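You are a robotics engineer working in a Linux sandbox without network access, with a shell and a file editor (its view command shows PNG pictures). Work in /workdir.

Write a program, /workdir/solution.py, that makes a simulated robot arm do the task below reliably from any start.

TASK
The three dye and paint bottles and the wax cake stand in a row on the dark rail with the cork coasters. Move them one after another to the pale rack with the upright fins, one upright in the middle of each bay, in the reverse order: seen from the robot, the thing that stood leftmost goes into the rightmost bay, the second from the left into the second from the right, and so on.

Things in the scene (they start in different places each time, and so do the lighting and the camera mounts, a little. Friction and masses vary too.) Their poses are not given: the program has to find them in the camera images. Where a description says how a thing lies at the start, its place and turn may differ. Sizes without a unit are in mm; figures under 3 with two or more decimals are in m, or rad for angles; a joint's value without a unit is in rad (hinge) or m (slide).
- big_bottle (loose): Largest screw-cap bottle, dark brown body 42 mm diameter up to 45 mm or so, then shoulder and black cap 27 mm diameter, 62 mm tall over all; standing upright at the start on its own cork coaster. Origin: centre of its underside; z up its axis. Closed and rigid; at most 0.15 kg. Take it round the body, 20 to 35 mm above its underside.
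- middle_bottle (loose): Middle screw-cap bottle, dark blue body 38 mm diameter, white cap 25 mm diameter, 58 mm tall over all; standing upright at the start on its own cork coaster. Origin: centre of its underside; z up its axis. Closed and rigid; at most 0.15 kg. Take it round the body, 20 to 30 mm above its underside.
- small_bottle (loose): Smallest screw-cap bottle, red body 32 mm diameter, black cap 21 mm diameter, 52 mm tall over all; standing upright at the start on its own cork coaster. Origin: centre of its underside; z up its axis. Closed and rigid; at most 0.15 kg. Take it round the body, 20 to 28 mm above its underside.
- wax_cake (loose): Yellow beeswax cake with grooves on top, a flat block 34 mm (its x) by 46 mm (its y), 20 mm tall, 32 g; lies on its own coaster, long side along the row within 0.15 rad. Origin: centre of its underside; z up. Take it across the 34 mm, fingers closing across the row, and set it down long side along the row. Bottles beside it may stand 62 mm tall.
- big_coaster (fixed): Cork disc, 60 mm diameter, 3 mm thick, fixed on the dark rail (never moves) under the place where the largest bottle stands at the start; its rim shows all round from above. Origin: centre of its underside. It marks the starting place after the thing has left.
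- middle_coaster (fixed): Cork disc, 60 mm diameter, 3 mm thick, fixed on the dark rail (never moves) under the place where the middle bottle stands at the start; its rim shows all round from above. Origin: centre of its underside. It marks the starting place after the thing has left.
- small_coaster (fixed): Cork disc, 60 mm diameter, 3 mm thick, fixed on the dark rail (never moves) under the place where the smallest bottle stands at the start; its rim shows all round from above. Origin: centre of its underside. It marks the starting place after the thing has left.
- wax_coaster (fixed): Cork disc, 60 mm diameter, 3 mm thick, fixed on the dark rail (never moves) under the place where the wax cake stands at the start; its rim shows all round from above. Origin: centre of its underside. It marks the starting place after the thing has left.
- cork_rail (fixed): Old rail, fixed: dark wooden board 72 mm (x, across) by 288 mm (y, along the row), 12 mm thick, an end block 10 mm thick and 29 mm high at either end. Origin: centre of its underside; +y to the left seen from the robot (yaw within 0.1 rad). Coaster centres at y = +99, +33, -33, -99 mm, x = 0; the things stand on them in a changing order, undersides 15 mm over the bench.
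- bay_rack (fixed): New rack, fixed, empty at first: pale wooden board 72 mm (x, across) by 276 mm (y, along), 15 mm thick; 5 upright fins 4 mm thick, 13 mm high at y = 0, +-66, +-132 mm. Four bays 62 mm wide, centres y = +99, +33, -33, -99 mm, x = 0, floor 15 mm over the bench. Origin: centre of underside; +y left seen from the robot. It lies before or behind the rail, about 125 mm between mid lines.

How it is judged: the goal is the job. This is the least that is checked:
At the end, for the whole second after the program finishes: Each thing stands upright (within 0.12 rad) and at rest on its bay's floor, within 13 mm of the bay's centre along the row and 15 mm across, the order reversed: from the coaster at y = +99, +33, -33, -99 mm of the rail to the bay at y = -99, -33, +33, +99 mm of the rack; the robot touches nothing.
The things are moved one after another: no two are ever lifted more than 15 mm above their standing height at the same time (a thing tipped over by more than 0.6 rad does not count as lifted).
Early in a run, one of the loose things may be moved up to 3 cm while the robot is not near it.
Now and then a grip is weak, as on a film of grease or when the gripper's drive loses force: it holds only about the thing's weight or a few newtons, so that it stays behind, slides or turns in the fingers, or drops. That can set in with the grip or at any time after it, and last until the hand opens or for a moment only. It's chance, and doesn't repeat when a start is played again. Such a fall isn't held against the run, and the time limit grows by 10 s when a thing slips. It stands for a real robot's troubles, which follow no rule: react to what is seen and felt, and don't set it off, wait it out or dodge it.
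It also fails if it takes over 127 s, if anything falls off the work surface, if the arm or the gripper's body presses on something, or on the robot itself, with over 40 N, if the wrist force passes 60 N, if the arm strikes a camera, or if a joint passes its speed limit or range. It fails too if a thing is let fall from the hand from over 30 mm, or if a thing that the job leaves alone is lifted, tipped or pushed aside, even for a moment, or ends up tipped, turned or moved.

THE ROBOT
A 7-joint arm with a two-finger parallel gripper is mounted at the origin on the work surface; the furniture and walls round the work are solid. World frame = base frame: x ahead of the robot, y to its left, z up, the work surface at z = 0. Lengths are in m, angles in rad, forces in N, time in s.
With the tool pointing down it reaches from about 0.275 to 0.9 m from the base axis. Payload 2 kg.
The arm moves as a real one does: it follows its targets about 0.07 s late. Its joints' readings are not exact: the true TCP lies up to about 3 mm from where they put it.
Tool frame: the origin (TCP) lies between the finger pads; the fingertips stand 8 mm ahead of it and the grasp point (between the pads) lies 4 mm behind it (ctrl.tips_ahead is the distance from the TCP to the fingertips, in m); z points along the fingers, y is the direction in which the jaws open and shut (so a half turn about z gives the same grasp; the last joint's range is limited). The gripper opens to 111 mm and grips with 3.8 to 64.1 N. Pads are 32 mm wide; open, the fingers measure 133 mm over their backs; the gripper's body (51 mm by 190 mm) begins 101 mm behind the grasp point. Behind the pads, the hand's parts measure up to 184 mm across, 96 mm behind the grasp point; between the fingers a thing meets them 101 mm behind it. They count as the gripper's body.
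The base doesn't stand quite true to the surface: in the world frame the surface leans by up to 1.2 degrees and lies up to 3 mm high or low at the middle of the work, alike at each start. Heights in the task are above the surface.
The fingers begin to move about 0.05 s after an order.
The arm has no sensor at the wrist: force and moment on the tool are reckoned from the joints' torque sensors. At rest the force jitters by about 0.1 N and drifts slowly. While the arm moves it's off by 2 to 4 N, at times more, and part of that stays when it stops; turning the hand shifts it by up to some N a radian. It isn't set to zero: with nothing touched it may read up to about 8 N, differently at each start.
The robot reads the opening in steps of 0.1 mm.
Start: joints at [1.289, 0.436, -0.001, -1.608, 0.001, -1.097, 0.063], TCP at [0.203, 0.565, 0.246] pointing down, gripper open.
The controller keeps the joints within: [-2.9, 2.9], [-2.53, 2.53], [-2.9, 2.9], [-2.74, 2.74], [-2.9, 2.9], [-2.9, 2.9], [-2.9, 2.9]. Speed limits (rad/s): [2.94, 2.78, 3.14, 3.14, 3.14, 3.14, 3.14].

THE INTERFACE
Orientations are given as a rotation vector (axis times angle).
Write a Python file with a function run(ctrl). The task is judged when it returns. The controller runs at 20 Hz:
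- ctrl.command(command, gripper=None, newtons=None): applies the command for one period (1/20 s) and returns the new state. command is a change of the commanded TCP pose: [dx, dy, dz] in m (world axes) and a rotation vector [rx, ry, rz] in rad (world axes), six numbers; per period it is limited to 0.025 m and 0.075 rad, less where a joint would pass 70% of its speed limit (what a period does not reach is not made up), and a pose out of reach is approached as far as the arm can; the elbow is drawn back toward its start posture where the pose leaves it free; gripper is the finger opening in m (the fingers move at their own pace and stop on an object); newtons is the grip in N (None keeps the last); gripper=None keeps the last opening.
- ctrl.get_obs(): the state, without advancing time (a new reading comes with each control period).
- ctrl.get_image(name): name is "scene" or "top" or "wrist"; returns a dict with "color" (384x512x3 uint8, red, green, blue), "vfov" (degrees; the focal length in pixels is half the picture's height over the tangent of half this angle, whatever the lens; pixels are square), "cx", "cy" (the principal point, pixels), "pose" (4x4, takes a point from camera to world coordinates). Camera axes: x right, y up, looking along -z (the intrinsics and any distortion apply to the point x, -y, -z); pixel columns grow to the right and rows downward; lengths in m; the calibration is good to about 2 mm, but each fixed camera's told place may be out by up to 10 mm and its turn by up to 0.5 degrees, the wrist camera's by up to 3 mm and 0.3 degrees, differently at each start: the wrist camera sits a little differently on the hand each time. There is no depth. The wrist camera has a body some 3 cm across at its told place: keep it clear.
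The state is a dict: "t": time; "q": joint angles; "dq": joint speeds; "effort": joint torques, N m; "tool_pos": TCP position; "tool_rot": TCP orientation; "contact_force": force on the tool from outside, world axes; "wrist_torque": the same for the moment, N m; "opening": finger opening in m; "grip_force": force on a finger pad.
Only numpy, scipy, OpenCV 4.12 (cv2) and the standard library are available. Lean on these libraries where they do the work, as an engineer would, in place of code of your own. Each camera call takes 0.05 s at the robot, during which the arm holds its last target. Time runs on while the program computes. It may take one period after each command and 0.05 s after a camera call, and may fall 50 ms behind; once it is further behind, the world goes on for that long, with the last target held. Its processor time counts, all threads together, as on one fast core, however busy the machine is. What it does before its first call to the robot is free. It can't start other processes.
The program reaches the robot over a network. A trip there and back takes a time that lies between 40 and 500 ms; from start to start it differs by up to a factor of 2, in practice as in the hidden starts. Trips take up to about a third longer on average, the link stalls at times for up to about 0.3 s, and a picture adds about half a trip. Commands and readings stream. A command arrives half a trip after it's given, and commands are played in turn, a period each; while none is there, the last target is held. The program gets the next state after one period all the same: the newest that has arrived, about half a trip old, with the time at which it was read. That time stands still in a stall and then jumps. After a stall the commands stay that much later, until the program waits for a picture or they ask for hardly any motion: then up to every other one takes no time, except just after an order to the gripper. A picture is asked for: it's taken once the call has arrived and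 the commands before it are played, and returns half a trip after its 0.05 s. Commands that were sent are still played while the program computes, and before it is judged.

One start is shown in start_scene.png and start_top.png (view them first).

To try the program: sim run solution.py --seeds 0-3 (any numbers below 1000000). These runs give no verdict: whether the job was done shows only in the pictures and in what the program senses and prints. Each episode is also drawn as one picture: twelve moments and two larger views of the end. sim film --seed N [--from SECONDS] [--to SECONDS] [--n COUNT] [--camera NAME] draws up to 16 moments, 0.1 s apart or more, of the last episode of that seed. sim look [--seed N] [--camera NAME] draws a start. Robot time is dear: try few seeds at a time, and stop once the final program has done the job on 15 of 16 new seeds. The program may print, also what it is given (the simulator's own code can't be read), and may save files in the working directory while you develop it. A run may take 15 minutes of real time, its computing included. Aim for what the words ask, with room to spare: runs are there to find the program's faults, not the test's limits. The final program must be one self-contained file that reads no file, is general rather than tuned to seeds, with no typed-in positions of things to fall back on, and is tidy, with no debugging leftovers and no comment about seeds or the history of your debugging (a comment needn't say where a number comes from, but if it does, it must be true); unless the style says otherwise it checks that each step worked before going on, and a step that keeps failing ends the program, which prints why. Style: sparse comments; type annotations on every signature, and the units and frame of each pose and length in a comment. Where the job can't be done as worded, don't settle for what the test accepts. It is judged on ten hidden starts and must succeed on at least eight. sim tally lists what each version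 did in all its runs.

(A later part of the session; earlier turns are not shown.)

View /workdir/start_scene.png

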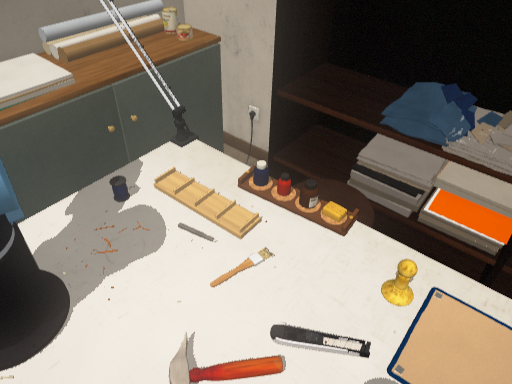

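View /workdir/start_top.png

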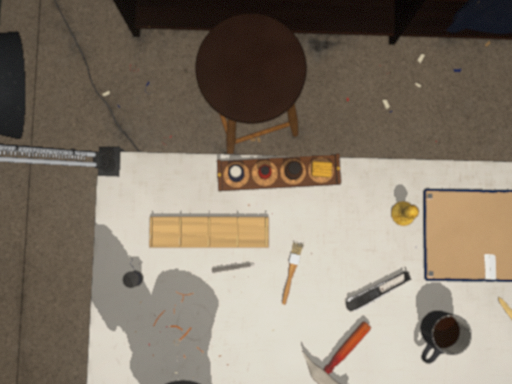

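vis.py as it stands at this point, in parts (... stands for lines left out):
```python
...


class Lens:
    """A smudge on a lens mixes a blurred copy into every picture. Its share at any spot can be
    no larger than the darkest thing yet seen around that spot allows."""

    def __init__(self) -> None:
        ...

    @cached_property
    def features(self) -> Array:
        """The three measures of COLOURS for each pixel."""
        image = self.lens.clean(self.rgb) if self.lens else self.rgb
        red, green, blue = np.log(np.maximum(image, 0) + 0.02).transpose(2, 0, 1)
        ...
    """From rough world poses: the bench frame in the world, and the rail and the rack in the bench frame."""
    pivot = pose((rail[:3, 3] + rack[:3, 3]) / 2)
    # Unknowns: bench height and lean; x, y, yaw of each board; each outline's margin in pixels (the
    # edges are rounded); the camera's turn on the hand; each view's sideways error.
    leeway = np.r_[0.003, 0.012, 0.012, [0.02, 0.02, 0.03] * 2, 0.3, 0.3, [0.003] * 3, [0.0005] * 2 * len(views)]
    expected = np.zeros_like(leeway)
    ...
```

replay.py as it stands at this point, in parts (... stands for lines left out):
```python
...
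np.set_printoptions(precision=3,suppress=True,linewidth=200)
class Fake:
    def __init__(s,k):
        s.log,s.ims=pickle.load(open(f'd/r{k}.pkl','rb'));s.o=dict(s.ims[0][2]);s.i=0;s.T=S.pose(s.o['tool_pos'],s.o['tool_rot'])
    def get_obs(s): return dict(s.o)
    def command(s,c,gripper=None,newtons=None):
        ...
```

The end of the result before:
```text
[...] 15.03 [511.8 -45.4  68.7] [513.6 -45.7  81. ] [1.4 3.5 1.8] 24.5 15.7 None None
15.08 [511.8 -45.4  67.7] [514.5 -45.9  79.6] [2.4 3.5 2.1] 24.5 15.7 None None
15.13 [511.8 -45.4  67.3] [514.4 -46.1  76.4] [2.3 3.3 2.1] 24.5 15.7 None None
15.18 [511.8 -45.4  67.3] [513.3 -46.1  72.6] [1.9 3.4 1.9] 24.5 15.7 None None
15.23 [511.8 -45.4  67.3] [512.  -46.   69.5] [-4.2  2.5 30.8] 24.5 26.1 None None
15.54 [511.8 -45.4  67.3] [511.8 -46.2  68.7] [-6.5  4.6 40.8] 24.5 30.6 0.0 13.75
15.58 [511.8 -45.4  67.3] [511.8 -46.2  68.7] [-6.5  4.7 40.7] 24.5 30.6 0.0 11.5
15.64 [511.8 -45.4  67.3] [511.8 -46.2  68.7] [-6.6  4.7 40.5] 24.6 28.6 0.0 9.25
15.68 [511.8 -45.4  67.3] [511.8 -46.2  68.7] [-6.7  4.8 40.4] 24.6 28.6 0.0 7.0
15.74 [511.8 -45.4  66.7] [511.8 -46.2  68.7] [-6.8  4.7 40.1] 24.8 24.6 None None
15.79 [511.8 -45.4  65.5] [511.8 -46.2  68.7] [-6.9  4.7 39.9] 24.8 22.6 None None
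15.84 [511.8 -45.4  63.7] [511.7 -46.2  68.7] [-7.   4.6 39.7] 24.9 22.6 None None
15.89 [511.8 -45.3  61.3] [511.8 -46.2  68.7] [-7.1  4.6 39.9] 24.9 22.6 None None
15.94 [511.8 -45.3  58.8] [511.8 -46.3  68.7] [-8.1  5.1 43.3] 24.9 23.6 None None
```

```bash
cd /workdir; python3 - <<'E'
import pickle,numpy as np,glob
A=[];b=[]
for f in glob.glob('d/r*.pkl'):
    log,ims=pickle.load(open(f,'rb'));pick=None
    for i,l in enumerate(log):
        if l[1]==0 and l[2] in(25,16): pick=log[min(i+9,len(log)-1)][3]['tool_pos']
        if l[2] in (6,7) and pick is not None:
            F=np.array([x[3]['contact_force'][2] for x in log[i:i+60]]);j=np.nonzero(np.diff(F)>3.5)[0]
            if len(j):
                p=log[i+j[0]+1][3]['tool_pos'];d=p-pick
                if abs(d[0])>.08: A.append([d[1],-d[0],1]);b.append(d[2])
A=np.array(A);b=np.array(b);m=np.ones(len(b),bool)
for t in (.004,.002,.0015):
    w=np.linalg.lstsq(A[m],b[m],rcond=None)[0];m=abs(A@w-b)<t
print(w,m.sum(),len(m),np.std((A@w-b)[m]))
E
```

```text
[ 0.01702811 -0.00652542 -0.00019343] 41 46 9.797262318628643e-05
```

```bash
cd /workdir; cat > src.py <<'E'
"""Move three bottles and a wax cake from the cork rail to the bay rack, in reverse order.

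Lengths are in m, angles in rad, forces in N and times in s. A pose is a 4x4 matrix. The bench frame
is the world frame leaned and shifted so that the work surface is z = 0.
"""
from __future__ import annotations

from dataclasses import dataclass
from functools import cached_property
from itertools import product
from typing import Any, Callable, Sequence

import cv2
import numpy as np
from scipy.ndimage import convolve1d
from scipy.optimize import least_squares, minimize
from scipy.spatial.transform import Rotation

Array = np.ndarray
Vector = Sequence[float] | Array

UP = np.array([0.0, 0.0, 1.0])
BENCH_LEAN = (0.017, -0.0065)  # about world x and y, rad; measured by touch, refined at each start
FLOOR = 0.015  # top of the coasters and floor of the bays, m over the bench
SLOTS = (0.099, 0.033, -0.033, -0.099)  # coasters and bays from left to right, m, board frame y
LAMP_CORNER = np.array([0.53, 0.16, 0.0])  # the hand keeps out of the space beyond it, m, bench frame

PERIOD = 0.05  # s
FREE_SPEED, CARRY_SPEED, NEAR_SPEED, CREEP_SPEED = 0.35, 0.14, 0.09, 0.008  # m/s
TURN_SPEED = 1.0  # rad/s
YAW_RANGE = (-2.7, 1.9)  # of the hand, rad, bench frame; keeps the last joint in range
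MAX_LEAN = 1.02  # of the hand from the vertical, rad
SURVEY_HEIGHT, SEARCH_HEIGHT, HOVER_HEIGHT = 0.17, 0.145, 0.105  # of the TCP, m over the bench
CARRY_HEIGHT = 0.038  # of the load's underside, m over the bench
PAD_SETBACK = 0.004  # from the TCP back to the grasp point, m
FULL_OPENING, EMPTY = 0.11, 0.012  # finger openings, m
APPROACH_GAP, RELEASE_GAP = 0.03, 0.016  # opening beyond the thing's width, m
GRIP_FORCE, SETTING_FORCE, TOUCH_FORCE, BUMP_FORCE = 16.0, 7.0, 3.5, 14.0  # N
LIKELY = 0.2  # least mean evidence over a silhouette that counts as seeing the thing
UPRIGHT = 0.2  # a seen tilt under this is taken as standing, rad
ATTEMPTS = 6

# Mean and spread of (log red/green, log green/blue, log brightness), relative to the lit bench.
COLOURS = {
    "white": ((0.02, 0.03, -0.25), (0.05, 0.06, 0.30)),
    "grey": ((0.02, 0.04, -0.80), (0.06, 0.07, 0.22)),
    "black": ((0.06, 0.04, -1.60), (0.09, 0.11, 0.38)),
    "beige": ((0.12, 0.14, -0.75), (0.04, 0.05, 0.30)),
    "umber": ((0.33, 0.19, -1.35), (0.07, 0.08, 0.30)),
    "pale": ((0.20, 0.35, -0.30), (0.07, 0.08, 0.35)),
    "wood": ((0.46, 0.44, -0.90), (0.08, 0.11, 0.30)),
    "brown": ((0.52, 0.47, -1.55), (0.13, 0.17, 0.30)),
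    "yellow": ((0.21, 0.80, -0.25), (0.07, 0.11, 0.30)),
    "red": ((1.30, 0.35, -0.70), (0.25, 0.20, 0.35)),
    "blue": ((-0.28, -0.55, -1.50), (0.18, 0.22, 0.45)),
}

# A paint says how much each colour speaks for a surface; colours not named speak fully against it.
PAINTS = {
    "any": dict.fromkeys(COLOURS, 1),
    "rack": {"pale": 1, "yellow": 1, "wood": 0.5, "beige": -0.3},
    "rail": {"wood": 1, "brown": 1, "umber": 1, "beige": -0.3, "pale": 0, "yellow": 0, "red": 0, "blue": 0, "black": 0},
    "brown": {"brown": 1, "wood": 0.4, "umber": 0.2, "black": 0},
    "blue": {"blue": 1, "black": 0.5, "umber": 0},
    "red": {"red": 1, "wood": -0.5, "brown": -0.5},
    "yellow": {"yellow": 1},
    "black": {"black": 1, "blue": 0.6, "umber": 0.4, "grey": 0.2, "beige": 0},
    "white": {"white": 0.5, "grey": 0.4, "beige": 0.2},
}
PAINTS |= {f"labelled {glass}": PAINTS[glass] | {"white": 0, "grey": 0.05, "beige": -0.1} for glass in ("brown", "blue", "red")}


class Failure(Exception):
    """A step that cannot be completed."""


class Bump(Failure):
    """A motion that was blocked."""


# Geometry

def pose(position: Vector = (0, 0, 0), rotvec: Vector = (0, 0, 0)) -> Array:
    out = np.eye(4)
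    out[:3, :3] = cv2.Rodrigues(np.asarray(rotvec, float))[0]
    out[:3, 3] = position
    return out


def apply(frame: Array, points: Vector) -> Array:
    return np.asarray(points) @ frame[:3, :3].T + frame[:3, 3]


def nudged(at: Array, shift: Vector, turn: Vector = (0, 0, 0)) -> Array:
    """The pose shifted, and turned about its own origin, in the axes of its parent frame."""
    out = pose(rotvec=turn) @ at
    out[:3, 3] = at[:3, 3] + shift
    return out


def offset(goal: Array, start: Array) -> Array:
    """Shift and rotation vector from one pose to another, in the axes of their parent frame."""
    return np.r_[goal[:3, 3] - start[:3, 3], Rotation.from_matrix(goal[:3, :3] @ start[:3, :3].T).as_rotvec()]


def tilt(at: Array) -> float:
    return float(np.arccos(np.clip(at[2, 2], -1, 1)))


def heading(at: Array) -> float:
    return float(np.arctan2(at[1, 0], at[0, 0]))


def distance(first: Array, second: Array) -> float:
    """Between two poses, seen from above."""
    return float(np.linalg.norm(first[:2, 3] - second[:2, 3]))


def box(x: Vector, y: Vector, z: Vector) -> Array:
    return np.array(list(product(x, y, z)), float)


def chamfered_box(half_sizes: Vector, chamfer: float) -> Array:
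    return np.vstack([box(*((-h, h) for h in half_sizes - chamfer * (1 - face))) for face in np.eye(3)])


def rings(*profile: tuple[float, float]) -> Array:
    """Points of a solid of revolution about z, from (radius, height) pairs."""
    angle = np.linspace(0, 2 * np.pi, 24, endpoint=False)
    return np.vstack([np.c_[r * np.cos(angle), r * np.sin(angle), np.full(24, h)] for r, h in profile])


def maximise(score: Callable[[Array], float], steps: Vector) -> Array:
    """The best offset from zero, searched with first steps of the given sizes and up to six times as far."""
    count = len(steps)
    simplex = np.vstack([np.zeros(count), np.eye(count)])
    options = {"initial_simplex": simplex, "xatol": 0.03, "fatol": np.inf, "maxfev": 60 * count}
    best = minimize(lambda x: -score(x * steps), simplex[0], method="Nelder-Mead", bounds=[(-6, 6)] * count, options=options)
    return best.x * steps


# Models

@dataclass(frozen=True, eq=False)
class Thing:
    """Its frame lies at half its height, z up its axis."""
    name: str
    parts: tuple[tuple[str, Array], ...]  # paint and points (m, own frame) of convex parts, from the bottom up
    width: float  # between the fingers, m
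    height: float  # m
    grasp_height: float  # grasp point over the underside, m
    is_bottle: bool

    @cached_property
    def points(self) -> Array:
        return np.vstack([points for _, points in self.parts])

    def underside(self, at: Array) -> float:
        return float(apply(at, self.points)[:, 2].min())

    def span(self, grip: Array) -> float:
        """Width between the fingers, from the thing's pose in the tool frame."""
        return float(np.ptp(apply(grip, self.points)[:, 1]))


def bottle(name: str, glass: str, cap: str, width: float, cap_width: float, height: float, grasp_height: float) -> Thing:
    radius, neck = width / 2, cap_width / 2
    base, label, shoulder, collar, top = (np.array([0, 0.52, 0.63, 0.85, 1]) - 0.5) * height
    parts = ((f"labelled {glass}", rings((radius, base), (radius, label))),
             (glass, rings((radius, label), (radius, shoulder), (neck, collar))),
             (cap, rings((neck, collar), (neck, top))))
    return Thing(name, parts, width, height, grasp_height, True)


THINGS = (
    bottle("big bottle", "brown", "black", 0.042, 0.027, 0.062, 0.025),
    bottle("middle bottle", "blue", "white", 0.038, 0.025, 0.058, 0.024),
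    bottle("small bottle", "red", "black", 0.032, 0.021, 0.052, 0.023),
    Thing("wax cake", (("yellow", chamfered_box((0.017, 0.023, 0.01), 0.002)),), 0.034, 0.02, 0.017, False),
)


@dataclass(frozen=True)
class Board:
    """Sizes in m; its frame lies at the centre of its underside, y along the row."""
    paint: str
    half_length: float
    thickness: float
    wall_places: tuple[float, ...]  # y of the end blocks or fins
    wall_thickness: float
    wall_top: float
    half_width: float = 0.036

    def rim(self) -> tuple[Array, Array]:
        """Round the board: stacks of three points of which one is on the outline, and outward directions."""
        wall_end = max(self.wall_places) + self.wall_thickness / 2
        stacks, outward = [], []
        for side in (1, -1):
            for y in np.linspace(-0.12, 0.12, 31):
                stacks.append([(side * self.half_width, y, z) for z in (0, self.thickness, self.thickness)])
                outward.append((side, 0, 0))
            for x in np.linspace(-0.024, 0.024, 17):
                end = side * self.half_length
                stacks.append([(x, end, 0), (x, end, self.thickness), (x, side * wall_end, self.wall_top)])
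                outward.append((0, side, 0))
        return np.array(stacks), np.array(outward, float)


RAIL = Board("rail", 0.144, 0.012, (-0.139, 0.139), 0.010, 0.029)
RACK = Board("rack", 0.138, 0.015, (-0.132, -0.066, 0.0, 0.066, 0.132), 0.004, 0.028)


def hand_points(opening: float) -> Array:
    """Points on the fingers, the gripper's body, the wrist and its camera (m, tool frame)."""
    inner = opening / 2
    fingers = [box(np.linspace(-0.016, 0.016, 5), (inner, inner + thick, -inner, -inner - thick), (z,))
               for z, thick in zip(np.linspace(0.008, -0.1, 8), np.linspace(0.011, 0.037, 8))]
    body = box((-0.026, 0.026), np.linspace(-0.095, 0.095, 9), (-0.105, -0.135))
    wrist = box((-0.06, 0, 0.06), (-0.06, 0, 0.06), (-0.2, -0.28, -0.36))
    camera = box((0.055, 0.095), (-0.01, 0.03), (-0.17, -0.21))
    return np.vstack([*fingers, body, wrist, camera])


# Seeing

class Lens:
    """A smudge on a lens mixes a blurred copy into every picture. Its share at any spot can be
    no larger than the darkest thing yet seen around that spot allows."""

    def __init__(self) -> None:
        self.share: Array | float = 0.5

    def learn(self, image: Array) -> None:
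        small = cv2.resize(image, None, fx=0.25, fy=0.25, interpolation=cv2.INTER_AREA) - 0.035
        ratio = (small / np.maximum(cv2.GaussianBlur(small, (0, 0), 6), 0.02)).min(axis=2)
        around = cv2.getStructuringElement(cv2.MORPH_ELLIPSE, (17, 17))
        self.share = np.minimum(self.share, cv2.erode(np.maximum(ratio, 0), around))

    def clean(self, image: Array) -> Array:
        small = cv2.resize(image, None, fx=0.25, fy=0.25, interpolation=cv2.INTER_AREA)
        haze, share = (cv2.resize(cv2.GaussianBlur(layer, (0, 0), 6), image.shape[1::-1]) for layer in (small, self.share))
        return (image - share[..., None] * haze) / (1 - share[..., None])


class View:
    """A picture, its camera's pose, and the evidence it holds for each paint."""

    def __init__(self, image: dict[str, Any], frame: Array, lens: Lens | None = None) -> None:
        """frame: world pose of the frame in which all the view's poses and points are given."""
        self.rgb = cv2.GaussianBlur(image["color"].astype(np.float32), (0, 0), 0.8)
        pixels = self.rgb[::4, ::4].reshape(-1, 3)
        darkest = pixels.min(axis=1)
        self.rgb /= np.median(pixels[darkest >= np.percentile(darkest, 88)], axis=0)  # the lit bench is white
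        self.lens = lens
        if lens:
            lens.learn(self.rgb)
        self.focal = self.rgb.shape[0] / 2 / np.tan(np.radians(image["vfov"]) / 2)
        self.centre = np.array([image["cx"], image["cy"]])
        self.camera = np.linalg.inv(frame) @ image["pose"]
        self.visible = np.zeros(self.rgb.shape[:2], np.uint8)
        self.visible[1:-1, 1:-1] = 1
        self._evidence: dict[str, tuple[Array, Array]] = {}

    def project(self, points: Array) -> Array:
        local = (points - self.camera[:3, 3]) @ self.camera[:3, :3]
        return self.centre + self.focal * local[..., :2] * (1, -1) / -local[..., 2:]

    def outline(self, points: Array) -> Array:
        return cv2.convexHull(self.project(points).astype(np.float32))

    def sample(self, layer: Array, points: Array) -> Array:
        """The layer's values at a grid of points."""
        return cv2.remap(layer, self.project(points).astype(np.float32), None, cv2.INTER_LINEAR)

    def hide_hand(self, tool: Array, opening: float) -> None:
        inner = opening / 2 - 0.002
        solids = [box((-0.06, 0.026), (-0.1, 0.1), (-0.105, -0.12))]  # m, tool frame
        for side in (1, -1):
            solids.append(np.vstack([box((-0.018, 0.018), (side * inner, side * (inner + 0.014)), (0.011,)),
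                                     box((-0.02, 0.02), (side * inner, side * (inner + 0.04)), (-0.105,))]))
        for solid in solids:
            cv2.fillConvexPoly(self.visible, self.outline(apply(tool, solid)).round().astype(np.int32), 0)

    @cached_property
    def features(self) -> Array:
        """The three measures of COLOURS for each pixel."""
        image = self.lens.clean(self.rgb) if self.lens else self.rgb
        red, green, blue = np.log(np.maximum(image, 0) + 0.02).transpose(2, 0, 1)
        return np.stack([red - green, green - blue, np.maximum(red, np.maximum(green, blue))])

    @cached_property
    def colours(self) -> Array:
        """For each colour, the probability that a pixel shows it."""
        layers = []
        for mean, spread in COLOURS.values():
            miss = sum(((layer - m) / s) ** 2 for layer, m, s in zip(self.features, mean, spread))
            layers.append((1 + miss / 12) ** -7.5 / float(np.prod(spread)))
        return np.array(layers) / sum(layers)

    def evidence(self, paint: str) -> tuple[Array, Array]:
        """The paint's evidence per pixel (-1 to 1), and its running integral along the rows."""
        if paint not in self._evidence:
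            weights = np.array([PAINTS[paint].get(colour, -1) for colour in COLOURS], np.float32)
            layer = np.tensordot(weights, self.colours, 1) * self.visible
            self._evidence[paint] = layer, np.cumsum(layer, axis=1) - layer / 2
        return self._evidence[paint]

    def integrate(self, paint: str, outline: Array) -> float:
        """Evidence within a convex outline, to a fraction of a pixel (Green's theorem)."""
        corners = outline.reshape(-1, 2) @ (1, 1j)
        corners = np.append(corners, corners[0])
        along = np.append(0, np.cumsum(abs(np.diff(corners))))
        path = np.interp(np.linspace(0, along[-1], 160), along, corners)
        middle = ((path[1:] + path[:-1]) / 2).astype(np.complex64).view(np.float32).reshape(1, -1, 2)
        values = cv2.remap(self.evidence(paint)[1], middle, None, cv2.INTER_LINEAR, borderMode=cv2.BORDER_REPLICATE)
        rise = np.diff(path.imag)
        return float(values[0] @ rise * np.sign(middle[0, :, 0] @ rise))

    def scores(self, thing: Thing, at: Array, paint: str | None = None) -> Array:
        """For each part of a thing at a pose, the evidence (pixels) for its own or the given paint."""
        paints = [paint or own for own, _ in thing.parts]
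        outlines = [self.outline(apply(at, points)) for _, points in thing.parts]
        scores = np.array([self.integrate(*pair) for pair in zip(paints, outlines)])
        for i, (_, upper) in enumerate(thing.parts[1:]):
            area, overlap = cv2.intersectConvexConvex(outlines[i], outlines[i + 1])
            if area > 1:
                from_above = at[:3, 2] @ (self.camera[:3, 3] - at[:3, 3]) > upper[0, 2]
                hidden = i if from_above else i + 1
                scores[hidden] -= self.integrate(paints[hidden], overlap)
        return scores


def total_score(thing: Thing, views: list[View], at: Array) -> float:
    return sum(view.scores(thing, at).sum() for view in views)


def likeness(thing: Thing, views: list[View], at: Array) -> float:
    """Mean evidence (-1 to 1) over a thing's silhouette; for a bottle, over its glass or its cap, whichever is less."""
    scores = sum(view.scores(thing, at) for view in views)
    areas = sum(view.scores(thing, at, "any") for view in views)
    body = scores[:2].sum() / max(areas[:2].sum(), 300)
    return float(min(body, (scores[2] + 30) / (areas[2] + 60)) if thing.is_bottle else body)


def fit_level(thing: Thing, views: list[View], guess: Array) -> Array:
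    """Refine a pose by sliding and turning it at its height."""
    def moved(x: Array) -> Array:
        return nudged(guess, (x[0], x[1], 0), UP * x[2:].sum())

    steps = (0.004, 0.004) if thing.is_bottle and tilt(guess) < 0.01 else (0.004, 0.004, 0.15)
    return moved(maximise(lambda x: total_score(thing, views, moved(x)), steps))


def fit_free(thing: Thing, views: list[View], guess: Array) -> Array:
    """Refine a pose in every direction, which takes views from several places."""
    def moved(x: Array) -> Array:
        return nudged(guess, x[:3]) @ pose(rotvec=(x[3], x[4], x[5:].sum()))

    steps = (0.004,) * 3 + ((0.2,) * 2 if thing.is_bottle else (0.1,) * 3)
    return moved(maximise(lambda x: total_score(thing, views, moved(x)), steps))


def spot_boards(top: View) -> tuple[Array, Array]:
    """Rough world poses of the rail and the rack, by template matching in the top picture."""
    step = 0.002  # m per template pixel
    x, y = np.meshgrid(np.arange(-120, 121) * step, np.arange(-190, 191) * step, indexing="ij")
    ground = np.stack([x, y, np.zeros_like(x)], axis=-1)
    origin, axis = top.camera[:3, 3], top.camera[:3, 2]
    middle = origin + axis * (FLOOR - origin[2]) / axis[2]
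    x, y = np.meshgrid(np.arange(-24, 25) * step, np.arange(-80, 81) * step, indexing="ij")
    on_rail, on_rack = ((abs(x) < board.half_width) & (abs(y) < board.half_length) for board in (RAIL, RACK))
    to_coaster = np.min([np.hypot(x, y - slot) for slot in SLOTS], axis=0)
    cork, wood = (to_coaster > 0.022) & (to_coaster < 0.03), on_rail & (to_coaster > 0.032)

    def contrast(layer: Array, points: Array, high: Array, low: Array) -> Array:
        template = (high / high.sum() - low / low.sum()).astype(np.float32)
        return cv2.matchTemplate(top.sample(layer, points), template, cv2.TM_CCORR)

    warmth = np.clip((top.features[0] + top.features[1]) / 0.55, 0, 1)
    yaws = np.linspace(-0.14, 0.14, 15)
    places, rail_scores, rack_scores = [], [], []
    for yaw in yaws:
        points = apply(pose(middle, UP * yaw), ground)
        places.append(points[24:-24, 80:-80] - UP * FLOOR)
        rail_scores.append(contrast(warmth, points, on_rail, ~on_rail) + contrast(top.features[2], points, cork, wood))
        rack_scores.append(contrast(warmth, points, on_rack, ~on_rack))
    places = np.array(places)
    rail = np.unravel_index(np.argmax(rail_scores), places.shape[:3])
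    beside = abs(abs(places[..., 0] - places[rail][0]) - 0.125) < 0.045
    rack = np.unravel_index(np.argmax(np.where(beside, rack_scores, -1)), places.shape[:3])
    return pose(places[rail], UP * yaws[rail[0]]), pose(places[rack], UP * yaws[rack[0]])


def measure_rim(view: View, board: Board, at: Array, reach: int) -> tuple[Array, Array, Array]:
    """Find the board's outline within reach pixels of where it is expected.

    Returns rim points (m, board frame), their outward normals in the picture, and how far along
    these normals the outline was seen (pixels).
    """
    stacks, outward = board.rim()
    pixels = view.project(apply(at, stacks))
    tangent = view.project(apply(at, stacks[:, 0] + np.cross(UP, outward) * 0.001)) - pixels[:, 0]
    normals = np.c_[-tangent[:, 1], tangent[:, 0]] / np.linalg.norm(tangent, axis=1, keepdims=True)
    outermost = np.arange(len(stacks)), np.einsum("nkj,nj->nk", pixels, normals).argmax(axis=1)
    points, pixels = stacks[outermost], pixels[outermost]
    offsets = np.arange(-reach, reach + 0.1, 0.25)
    lines = (pixels[:, None] + normals[:, None] * offsets[:, None]).astype(np.float32)
    inside = np.cumsum(cv2.remap(view.evidence(board.paint)[0], lines, None, cv2.INTER_LINEAR), axis=1)
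    peak = inside.max(axis=1)
    found = cv2.remap(view.visible, lines, None, cv2.INTER_NEAREST).all(axis=1) & (peak > 4) & (peak - inside[:, -1] > 4)
    seen = np.sum(pixels * normals, axis=1) + offsets[inside.argmax(axis=1)]
    return points[found], normals[found], seen[found]


def fit_boards(views: list[View], rail: Array, rack: Array) -> tuple[Array, Array, Array]:
    """From rough world poses: the bench frame in the world, and the rail and the rack in the bench frame."""
    pivot = pose((rail[:3, 3] + rack[:3, 3]) / 2)
    # Unknowns: bench height and lean; x, y, yaw of each board; each outline's margin in pixels (the
    # edges are rounded); the camera's turn on the hand; each view's sideways error.
    leeway = np.r_[0.003, 0.001, 0.001, [0.02, 0.02, 0.03] * 2, 0.3, 0.3, [0.003] * 3, [0.0005] * 2 * len(views)]
    expected = np.zeros_like(leeway)
    expected[1:3], expected[9:11] = BENCH_LEAN, -1.2

    def unpack(x: Array) -> tuple[Array, Array, Array]:
        bench = pivot @ pose(UP * x[0], (x[1], x[2], 0)) @ np.linalg.inv(pivot)
        return bench, nudged(rail, (*x[3:5], 0), UP * x[5]), nudged(rack, (*x[6:8], 0), UP * x[8])

    def as_seen(x: Array) -> list[list[Array]]:
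        bench, *boards = unpack(x)
        return [[view.camera @ pose((*shift, 0), x[11:14]) @ np.linalg.inv(view.camera) @ bench @ at for at in boards]
                for view, shift in zip(views, x[14:].reshape(-1, 2))]

    def residuals(x: Array) -> Array:
        poses = as_seen(x)
        misses = [np.sum(views[k].project(apply(poses[k][i], points)) * normals, axis=1) - seen + x[9 + i]
                  for k, i, points, normals, seen in edges]
        return np.r_[np.concatenate(misses) / 2, (x - expected) / leeway]

    x = expected
    for reach in (30, 14, 7, 5):
        poses = as_seen(x)
        edges = [(k, i, *measure_rim(view, board, poses[k][i], reach))
                 for k, view in enumerate(views) for i, board in enumerate((RAIL, RACK))]
        x = least_squares(residuals, x, loss="soft_l1", f_scale=reach / 6, x_scale=leeway, max_nfev=10).x
    print('boards',(x*1000).round(1)[:14],[len(e[4]) for e in edges])  # DBG
    for i, board in enumerate((RAIL, RACK)):
        if sum(len(seen) for _, which, _, _, seen in edges if which == i) < 50:
            raise Failure(f"the wrist camera does not find the {board.paint}")
    return unpack(x)


class Scene:
    """What is known of the boards and the things. All poses and points are in the bench frame."""

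    def __init__(self, rail: Array, rack: Array) -> None:
        self.rail, self.rack = rail, rack
        self.where: dict[Thing, Array] = {}

    def ground_height(self, points: Array) -> Array:
        """Height of the flat surface under each point."""
        on_board = np.zeros(points.shape[:-1], bool)
        for board, at in ((RAIL, self.rail), (RACK, self.rack)):
            local = apply(np.linalg.inv(at), points)
            on_board |= (abs(local[..., 0]) < board.half_width) & (abs(local[..., 1]) < board.half_length)
        return on_board * FLOOR

    def hang(self, thing: Thing, at: Array) -> float:
        """Height of a thing over the flat surface under it."""
        return thing.underside(at) - float(self.ground_height(at[:3, 3]))

    def clearance(self, points: Array, moving: Thing) -> float:
        """Least distance from the points to the bench, the boards, the lamp and the other things."""
        def nearest(excess: Array) -> float:
            return float(np.min(np.linalg.norm(np.maximum(excess, 0), axis=1) + np.minimum(excess.max(axis=1), 0)))

        gaps = [points[:, 2].min(), nearest(LAMP_CORNER - points)]
        for board, at in ((RAIL, self.rail), (RACK, self.rack)):
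            x, y, z = apply(np.linalg.inv(at), points).T
            to_wall = abs(y[:, None] - board.wall_places).min(axis=1) - board.wall_thickness / 2
            gaps.append(nearest(np.c_[abs(x) - board.half_width, abs(y) - board.half_length, z - board.thickness]))
            gaps.append(nearest(np.c_[abs(x) - board.half_width, to_wall, z - board.wall_top]))
        for thing, at in self.where.items():
            if thing is not moving:
                local = abs(apply(np.linalg.inv(at), points))
                if thing.is_bottle:
                    gaps.append(nearest(np.c_[np.hypot(*local.T[:2]) - thing.width / 2, local[:, 2] - thing.height / 2]))
                else:
                    gaps.append(nearest(local - thing.points.max(axis=0)))
        return min(gaps)

    def free_seats(self, thing: Thing, *boards: Array) -> list[Array]:
        """The thing's poses on the coasters or in the bays that no other thing is near."""
        seats = [board @ pose((0, slot, FLOOR + thing.height / 2)) for board in boards for slot in SLOTS]
        others = [at for other, at in self.where.items() if other is not thing]
        return [seat for seat in seats if all(distance(seat, at) > 0.055 for at in others)]

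    def scan(self, thing: Thing, views: list[View], area: Array, reach: Vector, turns: list[Array]) -> list[Array]:
        """For each orientation, the resting pose within reach (x, y) of the pose area that fits the colours best."""
        x, y = np.meshgrid(*(np.arange(-r, r, 0.003) for r in reach), indexing="ij")
        grid = apply(area, np.stack([x, y, np.zeros_like(x)], axis=-1))
        grid[..., 2] = self.ground_height(grid)
        off_bench = grid[..., 0] > max(self.rail[0, 3], self.rack[0, 3]) + 0.065
        layers = []
        for view, (paint, points) in product(views, thing.parts):
            size = round(1.6 * points[:, 0].max() * view.focal / (view.camera[2, 3] - 0.03)) | 1
            layers.append((view, cv2.blur(view.evidence(paint)[0], (size, size)) * size**2, points.mean(axis=0)))
        found = []
        for turn in turns:
            centres = grid - UP * thing.underside(turn)
            scores = sum(view.sample(layer, centres + apply(turn, middle)) for view, layer, middle in layers)
            scores[off_bench] = -np.inf
            found.append(nudged(turn, centres[np.unravel_index(scores.argmax(), scores.shape)]))
        return found

    def find_standing(self, thing: Thing, views: list[View], area: Array, reach: Vector) -> Array:
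        return fit_level(thing, views, self.scan(thing, views, area, reach, [pose(rotvec=UP * heading(area))])[0])

    def find_anyhow(self, thing: Thing, views: list[View], area: Array, reach: Vector) -> Array:
        """The pose of a thing that may stand, lean or lie."""
        yaws = [pose(rotvec=UP * (heading(self.rack) + yaw)) for yaw in np.arange(8) * np.pi / 4]
        turns = yaws[:4]
        if thing.is_bottle:
            turns = [np.eye(4)] + [yaw @ pose(rotvec=(0, lean, 0)) for lean in (0.6, np.pi / 2) for yaw in yaws]

        def score(at: Array) -> float:
            return total_score(thing, views, at)

        guesses = sorted((fit_level(thing, views, guess) for guess in
                          sorted(self.scan(thing, views, area, reach, turns), key=score)[-6:]), key=score)
        best = fit_free(thing, views, max((fit_free(thing, views, guess) for guess in guesses[-3:]), key=score))
        if thing.is_bottle and tilt(best) > 1:
            flat = pose(best[:3, 3], UP * np.arctan2(best[1, 2], best[0, 2])) @ pose(rotvec=(0, np.pi / 2, 0))
        else:
            flat = pose(best[:3, 3], UP * heading(best))
        flat = fit_level(thing, views, nudged(flat, -UP * self.hang(thing, flat)))
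        print('anyhow',best[:3,3],best[:3,2],score(best),score(flat))  # DBG
        return flat if score(flat) > 0.96 * score(best) else best

    def see_standing(self, thing: Thing, views: list[View]) -> bool:
        """Update a thing's pose if it is seen standing near its last known place."""
        known = self.where[thing]
        seen = self.find_standing(thing, views, pose(known[:3, 3], UP * heading(known)), (0.04, 0.04))
        lean = np.zeros(2)
        if thing.is_bottle:
            steps = (0.003, 0.003, 0.15, 0.15)
            lean = maximise(lambda x: total_score(thing, views, nudged(seen, (*x[:2], 0), (*x[2:], 0))), steps)[2:]
        print('look',thing.name,(seen[:3,3]-known[:3,3])*1000,lean,round(likeness(thing, views, seen),2))  # DBG
        if likeness(thing, views, seen) < (LIKELY if thing.is_bottle else 3 * LIKELY) or np.linalg.norm(lean) > UPRIGHT:
            return False
        self.where[thing] = seen
        return True


# Moving

def hand_pose(hand: Array) -> Array:
    """Pose from a hand vector: TCP position, then yaw, pitch and roll; with these zero the tool points down."""
    out = pose(hand[:3])
    out[:3, :3] = Rotation.from_euler("ZYX", hand[3:]).as_matrix() * (1, -1, -1)
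    return out


def hand_vector(tool: Array) -> Array:
    return np.r_[tool[:3, 3], Rotation.from_matrix(tool[:3, :3] * (1, -1, -1)).as_euler("ZYX")]


def raised(hand: Array, by: float) -> Array:
    return hand + np.r_[0, 0, by, 0, 0, 0]


def at_height(hand: Array, height: float) -> Array:
    return raised(hand, height - hand[2])


class Arm:
    """Smooth, force-watched motion. Hand vectors, heights and views are in the bench frame."""

    def __init__(self, ctrl: Any) -> None:
        self.ctrl = ctrl
        self.state = ctrl.get_obs()
        self.lens = Lens()
        self.bench = np.eye(4)  # pose of the bench frame in the world
        self.target = self.measured()  # commanded TCP pose, world frame
        self.mount = np.linalg.inv(self.target) @ ctrl.get_image("wrist")["pose"]  # camera in the tool frame
        self.free_force = self.force  # the last reading with nothing touched

    @property
    def hand(self) -> Array:
        return hand_vector(np.linalg.inv(self.bench) @ self.target)

    @property
    def force(self) -> Array:
        return np.array(self.state["contact_force"])

    def measured(self) -> Array:
        """TCP pose, world frame."""
        return pose(self.state["tool_pos"], self.state["tool_rot"])

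    def step(self, hand: Array) -> None:
        goal = self.bench @ hand_pose(hand)
        self.state = self.ctrl.command(offset(goal, self.target))
        self.target = goal

    def hold(self, seconds: float) -> None:
        for _ in range(round(seconds / PERIOD)):
            self.state = self.ctrl.command(np.zeros(6))

    def order_fingers(self, opening: float, newtons: float | None = None) -> None:
        self.state = self.ctrl.command(np.zeros(6), gripper=opening, newtons=newtons)

    def wait_until(self, done: Callable[[], bool], seconds: float) -> bool:
        for _ in range(round(seconds / PERIOD)):
            if done():
                return True
            self.hold(PERIOD)
        return done()

    def move(self, *waypoints: Array, speed: float = FREE_SPEED, stop: Callable[[], bool] = lambda: False) -> bool:
        """Go through the waypoints with rounded corners. False if stop() cut the motion short."""
        corners = np.array([self.hand, *waypoints])
        shifts, turns = np.linalg.norm(np.diff(corners, axis=0).reshape(-1, 2, 3), axis=2).T
        times = np.append(0, np.cumsum(np.maximum(shifts / speed, turns / TURN_SPEED) + 1e-6))
        ticks = np.arange(-3, np.ceil(times[-1] / PERIOD) + 5) * PERIOD
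        path = np.column_stack([np.interp(ticks, times, column) for column in corners.T])
        path = convolve1d(path, np.hanning(11) / np.hanning(11).sum(), axis=0, mode="nearest")
        loads = []
        for i, hand in enumerate(path):
            self.step(hand)
            loads.append(np.linalg.norm(self.force - self.free_force))
            if loads[-1] - min(loads[-12:]) > BUMP_FORCE:
                for back in path[max(i - 10, 0):i][::-1]:
                    self.step(back)
                raise Bump("the hand ran into something")
            if stop():
                return False
        return True

    def settle(self) -> None:
        """Wait until the arm is at its target; make up for motion that the controller left out."""
        start = self.force

        def arrived() -> bool:
            miss = offset(self.target, self.measured())
            return bool(np.linalg.norm(miss[:3]) < 0.0015 and np.linalg.norm(miss[3:]) < 0.015)

        def blocked() -> bool:
            return bool(np.linalg.norm(self.force - start) > BUMP_FORCE)

        for _ in range(3):
            if self.wait_until(lambda: arrived() or blocked(), 1.6) and not blocked():
                return
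            goal, self.target = self.hand, self.target
            if blocked():
                self.step(raised(goal, 0.006))
                break
            self.target = self.measured()
            self.move(goal, speed=NEAR_SPEED)
        raise Bump("the arm does not reach its target")

    def look(self) -> tuple[View, Array]:
        """A wrist picture and the tool's pose when it was taken."""
        view = View(self.ctrl.get_image("wrist"), self.bench, self.lens)
        self.state = self.ctrl.get_obs()
        tool = view.camera @ np.linalg.inv(self.mount)
        view.hide_hand(tool, self.state["opening"])
        return view, tool

    def look_from(self, hand: Array) -> View:
        way_up = [at_height(self.hand, HOVER_HEIGHT + 0.01)] if self.hand[2] < HOVER_HEIGHT - 0.005 else []
        self.move(*way_up, hand)
        self.settle()
        view = self.look()[0]
        self.free_force = self.force
        return view

    def close(self) -> None:
        """Close the fingers and wait until they stop."""
        start = self.state["opening"]
        self.order_fingers(0.0, GRIP_FORCE)
        self.wait_until(lambda: self.state["opening"] < start - 0.002, 1.5)
        readings: list[tuple[float, float]] = []

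        def stopped() -> bool:
            now, opening = self.state["t"], self.state["opening"]
            readings.append((now, opening))
            return any(now - then > 0.14 and abs(opening - earlier) < 0.0003 for then, earlier in readings)

        self.wait_until(stopped, 2.5)

    def touch_down(self, highest: float, lowest: float) -> None:
        """Lower the TCP until the load is felt to rest, which is expected between the two heights."""
        for newtons in np.linspace(GRIP_FORCE, SETTING_FORCE, 5)[1:]:  # a light grip yields on contact
            self.order_fingers(0.0, newtons)
        hand, speed = self.hand, 0.0
        forces = [min(self.force[2], self.free_force[2] + TOUCH_FORCE)] * 4

        def touching() -> bool:
            forces.append(self.force[2])
            return forces[-1] - np.median(forces[-16:]) > TOUCH_FORCE

        while hand[2] > lowest and not touching():
            speed = min(speed + 0.012, np.clip((hand[2] - highest) * 4, CREEP_SPEED, 0.05))
            hand = raised(hand, -speed * PERIOD)
            self.step(hand)
        if self.wait_until(touching, 0.4):
            contact = (np.linalg.inv(self.bench) @ self.measured())[2, 3]
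            print('down',round((contact-highest)*1000,1),self.state['t'])  # DBG
            self.step(at_height(hand, min(contact, hand[2] + 0.006)))
        else: print('NO TOUCH')  # DBG

    def let_go(self, opening: float) -> None:
        self.order_fingers(opening, GRIP_FORCE)
        self.wait_until(lambda: self.state["opening"] > opening - 0.004, 2.5)
        self.move(at_height(self.hand, max(HOVER_HEIGHT, self.hand[2])), speed=NEAR_SPEED)
        self.order_fingers(FULL_OPENING)


class Load:
    """A thing in the closed fingers, watched through their opening and force and by the wrist camera."""

    def __init__(self, arm: Arm, thing: Thing, at: Array) -> None:
        """at: the thing's pose in the bench frame before the fingers closed."""
        self.arm, self.thing = arm, thing
        view, tool = arm.look()
        self.seen = np.linalg.inv(tool) @ fit_level(thing, [view], at)  # pose in the tool frame, as the camera has it
        self.width, self.force = arm.state["opening"], arm.state["grip_force"]
        self.tracked = True  # whether it is still known how the thing sits in the fingers

    @property
    def grip(self) -> Array:
        """The thing's pose in the tool frame, centred and aligned by the flat pads."""
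        normal = self.seen[1, :3]
        flat = normal * (1, 1, 0) if self.thing.is_bottle else np.sign(normal) * (abs(normal) == abs(normal).max())
        grip = self.seen @ pose(rotvec=np.cross(flat / np.linalg.norm(flat), normal))
        grip[1, 3] = 0
        return grip

    def pose(self) -> Array:
        """The thing's pose in the bench frame."""
        return hand_pose(self.arm.hand) @ self.grip

    def weak(self) -> bool:
        return self.arm.state["grip_force"] < 0.7 * GRIP_FORCE

    def width_changed(self) -> bool:
        return abs(self.arm.state["opening"] - self.width) > 0.003

    def follow_slip(self) -> float:
        """Look how far the thing has slid down and turned in the fingers; returns the slide."""
        view, tool = self.arm.look()
        if self.width_changed():
            self.tracked = False
            return 0.0

        def slipped(x: Array) -> Array:
            return pose(tool[2, :3] * -x[0], (0, x[1:].sum(), 0)) @ self.seen

        def score(x: Array) -> float:
            return total_score(self.thing, [view], tool @ slipped(x))

        slides = np.arange(0, 0.035, 0.005)
        # A block's outline says too little about its turn.
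        starts = product(slides, (0, -0.3, 0.3, -0.6, 0.6)) if self.thing.is_bottle else product(slides)
        start = max(map(np.array, starts), key=score)
        slip = start + maximise(lambda x: score(start + x), (0.003, 0.1)[:len(start)])
        print('check',slip,round(likeness(self.thing, [view], tool @ slipped(slip)),2),self.arm.state['opening'],round(self.arm.state['grip_force'],1),self.arm.state['t'])  # DBG
        if slip[0] < 0.005 and abs(slip[1:].sum()) < 0.15:
            return 0.0
        self.seen = slipped(slip)
        self.tracked = likeness(self.thing, [view], tool @ self.seen) > LIKELY
        return float(slip[0])

    def move(self, route: list[Array], speed: float) -> tuple[bool, float]:
        """Whether the hand got to the end of the route, and how far the thing slid in it."""
        def loosened() -> bool:
            return self.width_changed() or self.arm.state["grip_force"] < 0.7 * self.force

        try:
            arrived = self.arm.move(*route, speed=speed, stop=loosened)
        except Bump as reason:
            print(f"{reason} with the {self.thing.name}")
            arrived = False
        self.arm.hold(0.1)
        slide = self.follow_slip()
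        self.force = min(self.arm.state["grip_force"], GRIP_FORCE)
        if arrived and self.tracked and slide == 0:
            self.arm.free_force = self.arm.force
        return arrived, slide


# Planning

def reach_cost(scene: Scene, thing: Thing, tool: Array, opening: float) -> float:
    """How awkward it is to bring the open hand down to a pose (bench frame); infinite if it cannot be done."""
    hand = hand_vector(tool)
    if not YAW_RANGE[0] < hand[3] < YAW_RANGE[1] or tool[2, 2] > -np.cos(MAX_LEAN):
        return np.inf
    points = apply(tool, hand_points(opening))
    gap = scene.clearance(np.vstack([points + UP * rise for rise in (0, 0.015, 0.03, 0.05)]), thing)
    if gap < 0.001:
        return np.inf
    outward = max(tool[:2, 2] @ hand[:2] / np.linalg.norm(hand[:2]), 0)  # straightens the wrist
    askew = abs(hand[3] - heading(scene.rack) + np.pi / 2)
    return max(0.006 - gap, 0) * 400 + 0.4 * askew + 2 * (1 + tool[2, 2]) + 3 * outward**2


def grasps(scene: Scene, thing: Thing) -> list[tuple[Array, float]]:
    """Tool poses (bench frame) that would grasp the thing, each with a cost for how unusual it is."""
    at = scene.where[thing]
    pitches, backs = (0,), (0, 0.004, 0.008)  # rad about the closing direction; m back along the fingers
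    if not thing.is_bottle:
        yaws = np.array([-0.5, 0.5, 0, 1]) * np.pi
    elif tilt(at) < UPRIGHT:
        yaws = heading(scene.rail) - heading(at) + np.arange(16) * np.pi / 8
    else:
        yaws = np.arctan2(at[2, 1], at[2, 0]) + np.array([0, np.pi])
        pitches, backs = np.linspace(-1, 1, 11), (0, 0.004, 0.008, 0.012, 0.016)
    centre = UP * (thing.grasp_height - thing.height / 2)
    return [(at @ pose(centre, UP * yaw) @ pose(rotvec=(0, pitch, 0)) @ pose(UP * (back - PAD_SETBACK), (np.pi, 0, 0)),
             back * 200 + (0 if thing.is_bottle else 2 * abs(np.cos(yaw))))
            for yaw, pitch, back in product(yaws, pitches, backs)]


def best_release(scene: Scene, thing: Thing, grip: Array, goal: Array) -> tuple[float, Array]:
    """Cost and tool pose for standing a thing at the goal (both bench frame), from its pose in the tool frame."""
    yaws = np.arange(8) * np.pi / 4 - np.arctan2(-grip[1, 0], grip[1, 1]) if thing.is_bottle else (0, np.pi)
    tools = [goal @ pose(rotvec=UP * yaw) @ np.linalg.inv(grip) for yaw in yaws]
    opening = thing.span(grip) + RELEASE_GAP
    return min(((reach_cost(scene, thing, tool, opening), tool) for tool in tools), key=lambda option: option[0])


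def plan_transfer(scene: Scene, thing: Thing, bay: Array) -> tuple[Array, float, Array]:
    """The tool pose and opening with which to take the thing, and the pose at which to leave it: its bay
    or, if no grasp fits between the fins, a free coaster from which to take it afresh (bench frame)."""
    at = scene.where[thing]
    options = []
    for (tool, cost), gap in product(grasps(scene, thing), (APPROACH_GAP, RELEASE_GAP)):
        opening = thing.span(np.linalg.inv(tool) @ at) + gap
        options.append((cost + (APPROACH_GAP - gap) * 60 + reach_cost(scene, thing, tool, opening), tool, opening))
    options.sort(key=lambda option: option[0])
    for goal in [bay, *scene.free_seats(thing, scene.rail)]:
        best_cost, best = np.inf, None
        for cost, tool, opening in options:
            if cost < best_cost:
                cost += best_release(scene, thing, np.linalg.inv(tool) @ at, goal)[0]
                if cost < best_cost:
                    best_cost, best = cost, (tool, opening, goal)
        if best:
            return best
    raise Failure(f"no room for the hand to take the {thing.name}")


def plan_carry(scene: Scene, thing: Thing, grip: Array, start: Array, goal: Array) -> list[Array]:
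    """Hand vectors from start to just over the goal: low, where a slip does least harm, if there is a free lane."""
    cost, release = best_release(scene, thing, grip, goal)
    if cost == np.inf:
        return []
    end = raised(hand_vector(release), CARRY_HEIGHT - FLOOR)
    load = np.vstack([hand_points(thing.span(grip)), apply(grip, thing.points)])
    if np.abs(end - start)[3:].max() < 0.5:
        along = np.r_[scene.rack[:3, 1], 0, 0, 0]
        across = end - start - along * (along @ (end - start))
        for first, last in ((0, 1), (1, 0), (0.3, 0.7), (0.7, 0.3)):
            route = [start, start + across * first, end - across * last, end]
            path = np.vstack([np.linspace(a, b, 12) for a, b in zip(route, route[1:])])
            if scene.clearance(np.vstack([apply(hand_pose(hand), load) for hand in path]), thing) > 0.003:
                return route
    high = max(start[2], end[2]) + 0.06
    return [at_height(start, high), at_height(end, high), end]


class Job:
    """The task. All poses, points and hand vectors are in the bench frame."""

    def __init__(self, ctrl: Any) -> None:
        self.scene = Scene(*spot_boards(View(ctrl.get_image("top"), np.eye(4))))
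        self.arm = Arm(ctrl)
        self.bays: dict[Thing, Array] = {}  # the pose in which each thing is to end

    def view(self, point: Array, height: float) -> View:
        """A picture that shows the point clear of the fingers, which are set across the row."""
        return self.arm.look_from(np.r_[point[0], point[1] + 0.03, height, heading(self.scene.rack) - np.pi / 2, 0, 0])

    def survey(self) -> None:
        rail, rack = self.scene.rail, self.scene.rack
        views = [self.view(apply(board, (0, y, 0)), SURVEY_HEIGHT)
                 for board, y in ((rack, 0.05), (rack, -0.08), (rail, -0.08), (rail, 0.05))]
        self.arm.bench, rail, rack = fit_boards(views, rail, rack)
        self.scene = scene = Scene(rail, rack)
        for view in views:
            view.camera = np.linalg.inv(self.arm.bench) @ view.camera
        for thing in THINGS:
            scene.where[thing] = scene.find_standing(thing, views, rail, (0.04, 0.135))
            print('survey',thing.name,apply(np.linalg.inv(rail), scene.where[thing][:3, 3])*1000,round(likeness(thing, views, scene.where[thing]),2))  # DBG
        for thing in THINGS:
            if likeness(thing, views, scene.where[thing]) < LIKELY:
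                self.search(thing)
        row = sorted(THINGS, key=lambda thing: -apply(np.linalg.inv(rail), scene.where[thing][:3, 3])[1])
        self.bays = {thing: rack @ pose((0, -slot, FLOOR + thing.height / 2)) for thing, slot in zip(row, SLOTS)}

    def search(self, thing: Thing) -> None:
        """Find a thing that is not standing as expected: first near its last known place, then all over."""
        scene = self.scene
        middle = nudged(scene.rack, (scene.rail[:3, 3] - scene.rack[:3, 3]) / 2)
        centre = scene.where[thing][:3, 3]
        for wide in (False, True):
            if wide:
                views = [self.view(apply(middle, (0, y, 0)), SURVEY_HEIGHT + 0.08) for y in (-0.15, 0.1)]
                centre = scene.find_anyhow(thing, views, middle, (0.22, 0.3))[:3, 3]
            views = [self.view(centre + shift, SEARCH_HEIGHT) for shift in ((0.04, 0.02, 0), (-0.04, 0.02, 0), (0, -0.06, 0))]
            seen = scene.find_anyhow(thing, views, pose(centre), (0.09, 0.11))
            print('search',thing.name,seen[:3,3],seen[:3,2],round(likeness(thing, views, seen),2),self.arm.state['t'])  # DBG
            if likeness(thing, views, seen) > LIKELY:
                scene.where[thing] = seen
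                return
        raise Failure(f"the {thing.name} is lost from view")

    def in_bay(self, thing: Thing) -> bool:
        miss = np.linalg.inv(self.bays[thing]) @ self.scene.where[thing]
        askew = 0 if thing.is_bottle else abs(miss[1, 0])
        return bool(abs(miss[0, 3]) < 0.008 and abs(miss[1, 3]) < 0.006 and tilt(miss) < 0.01 and askew < 0.15)

    def carry(self, load: Load, goal: Array) -> None:
        """Bring the load over the goal or, if the grip fails, as near to a safe place as it allows."""
        scene, thing = self.scene, load.thing
        for _ in range(4):
            rise = CARRY_HEIGHT - thing.underside(load.pose())
            if rise > 0.003:
                arrived, slide = load.move([raised(self.arm.hand, rise)], NEAR_SPEED)
                if not arrived or slide > 0.005 or not load.tracked:
                    print(f"the {thing.name} did not come up with the hand")
                    return
            route = plan_carry(scene, thing, load.grip, self.arm.hand, goal)
            if not route:
                print(f"no room to set the {thing.name} down as it is held")
                return
            print('route',len(route),route[1],route[-1])  # DBG
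            arrived, slide = load.move(route, CARRY_SPEED)
            if not arrived or slide > 0.005 or not load.tracked:
                print(f"the {thing.name} slipped on the way")
            standing = tilt(load.pose()) < 0.12
            if not load.tracked or (standing and arrived) or (load.weak() and scene.hang(thing, load.pose()) < 0.006):
                return
            if load.weak():
                seats = scene.free_seats(thing, scene.rail, scene.rack)
                goal = min(seats, key=lambda seat: distance(seat, load.pose()), default=goal)

    def put_down(self, load: Load) -> None:
        """Lower the thing, if it is still in the fingers, on to what is under it, and let go."""
        hang = self.scene.hang(load.thing, load.pose())
        self.scene.where[load.thing] = nudged(load.pose(), -UP * hang)
        if self.arm.state["opening"] > EMPTY:
            rest = self.arm.hand[2] - max(hang, 0)
            self.arm.touch_down(rest + (0.002 if load.tracked else 0.04), rest - (0.006 if load.tracked else 0))
        self.arm.let_go(max(load.width, self.arm.state["opening"]) + RELEASE_GAP)

    def transfer(self, thing: Thing) -> None:
        """One try at taking a thing to its bay. Leaves the hand empty and the scene at the best guess."""
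        tool, opening, goal = plan_transfer(self.scene, thing, self.bays[thing])
        grasp = hand_vector(tool)
        self.arm.order_fingers(opening)
        try:
            self.arm.move(at_height(grasp, HOVER_HEIGHT), speed=2 * NEAR_SPEED)
            self.arm.move(grasp, speed=NEAR_SPEED)
            self.arm.settle()
        except Bump as reason:
            print(f"{reason} on the way to the {thing.name}")
            self.arm.let_go(opening)
            return
        self.arm.close()
        load = Load(self.arm, thing, self.scene.where[thing])
        print('grip',grasp,load.width,round(load.force,1),load.seen[:3,3],self.arm.state['t'])  # DBG
        if load.weak() or abs(load.width - thing.span(load.grip)) > 0.005:
            print(f"no firm grip on the {thing.name}")
            self.arm.let_go(opening)
        else:
            self.carry(load, goal)
            self.put_down(load)

    def deliver(self, thing: Thing) -> None:
        for attempt in range(ATTEMPTS + 1):
            if not self.scene.see_standing(thing, [self.view(self.scene.where[thing][:3, 3], HOVER_HEIGHT)]):
                self.search(thing)
            if self.in_bay(thing):
                return
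            if attempt < ATTEMPTS:
                self.transfer(thing)
        raise Failure(f"the {thing.name} is not in its bay after {ATTEMPTS} tries")

    def misplaced(self) -> list[Thing]:
        views = [self.view(apply(self.scene.rack, (0, y, 0)), SEARCH_HEIGHT) for y in (0.05, -0.07)]
        wrong = [thing for thing in self.bays if not (self.scene.see_standing(thing, views) and self.in_bay(thing))]
        print('final',[((np.linalg.inv(self.bays[t])@self.scene.where[t])[:2,3]*1000).round(1).tolist() for t in self.bays])  # DBG
        return wrong

    def do(self) -> None:
        self.survey()
        waiting = list(self.bays)
        for _ in range(3):
            for thing in waiting:
                self.deliver(thing)
            waiting = self.misplaced()
            if not waiting:
                return
        raise Failure("not seen standing in its bay: " + ", ".join(thing.name for thing in waiting))


def run(ctrl: Any) -> None:
    try:
        Job(ctrl).do()
    except Failure as reason:
        print(f"stopped: {reason}")
    else:
        print("done: each thing was seen standing in its bay")
E
python3 - <<'E'
s=open('/workdir/src.py').read()
s=s.replace("            goal, self.target = self.hand, self.target\n","            goal = self.hand\n")
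open('/workdir/src.py','w').write(s)
E
cat > build.sh <<'E'
cp src.py verbose.py; grep -v '# DBG' src.py > solution.py; cat src.py harness.py > dev.py; cat dev.py inject.py > devdrop.py
E
sh build.sh; sed -i 's/newtons!=6/(gripper or newtons==16)/' replay.py; for k in 14663 22441 93833 69882; do OMP_NUM_THREADS=1 python3 replay.py $k > o$k 2>&1 & done; wait; cat o14663 o22441 o93833 o69882| grep -v -e route -e TOUCH -e grip
cat > t6.py <<'E'
from verbose import *
import pickle,time
np.set_printoptions(precision=3,suppress=True,linewidth=200)
def load(k):
    log,ims=pickle.load(open(f'd/r{k}.pkl','rb'));ln=Lens()
    mount=np.linalg.inv(pose(ims[1][2]['tool_pos'],ims[1][2]['tool_rot']))@ims[1][1]['pose']
    def V(i,fr):
        v=View(ims[i][1],fr,ln);v.hide_hand(v.camera@np.linalg.inv(mount),ims[i][2]['opening']);return v
    b,rl,rk=fit_boards([V(i,np.eye(4)) for i in (2,3,4,5)],*spot_boards(View(ims[0][1],np.eye(4))))
    return ims,[None,None]+[V(i,b) for i in range(2,len(ims))],Scene(rl,rk)
if __name__=='__main__':
  for k,th,ts in ((85724,1,(62.6,78.1)),(72074,2,(21.7,))):
    ims,V,sc=load(k)
    for t in ts:
        i=max(j for j in range(len(ims)) if ims[j][2]['t']<t+.01);vs=V[i-2:i+1];c=vs[2].camera[:3,3]+[0,.1,0]
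        t0=time.time();at=sc.find_anyhow(THINGS[th],vs,pose(c),(.09,.11));print(at[:3,3],at[:3,2],likeness(THINGS[th],vs,at),time.time()-t0)
        sc.where[THINGS[th]]=at;t0=time.time()
        try: r=plan_transfer(sc,THINGS[th],sc.rack@pose((0,.033,.044)));print(hand_vector(r[0]),r[1],time.time()-t0)
        except Failure as e: print(e)
E
OMP_NUM_THREADS=1 python3 t6.py
```

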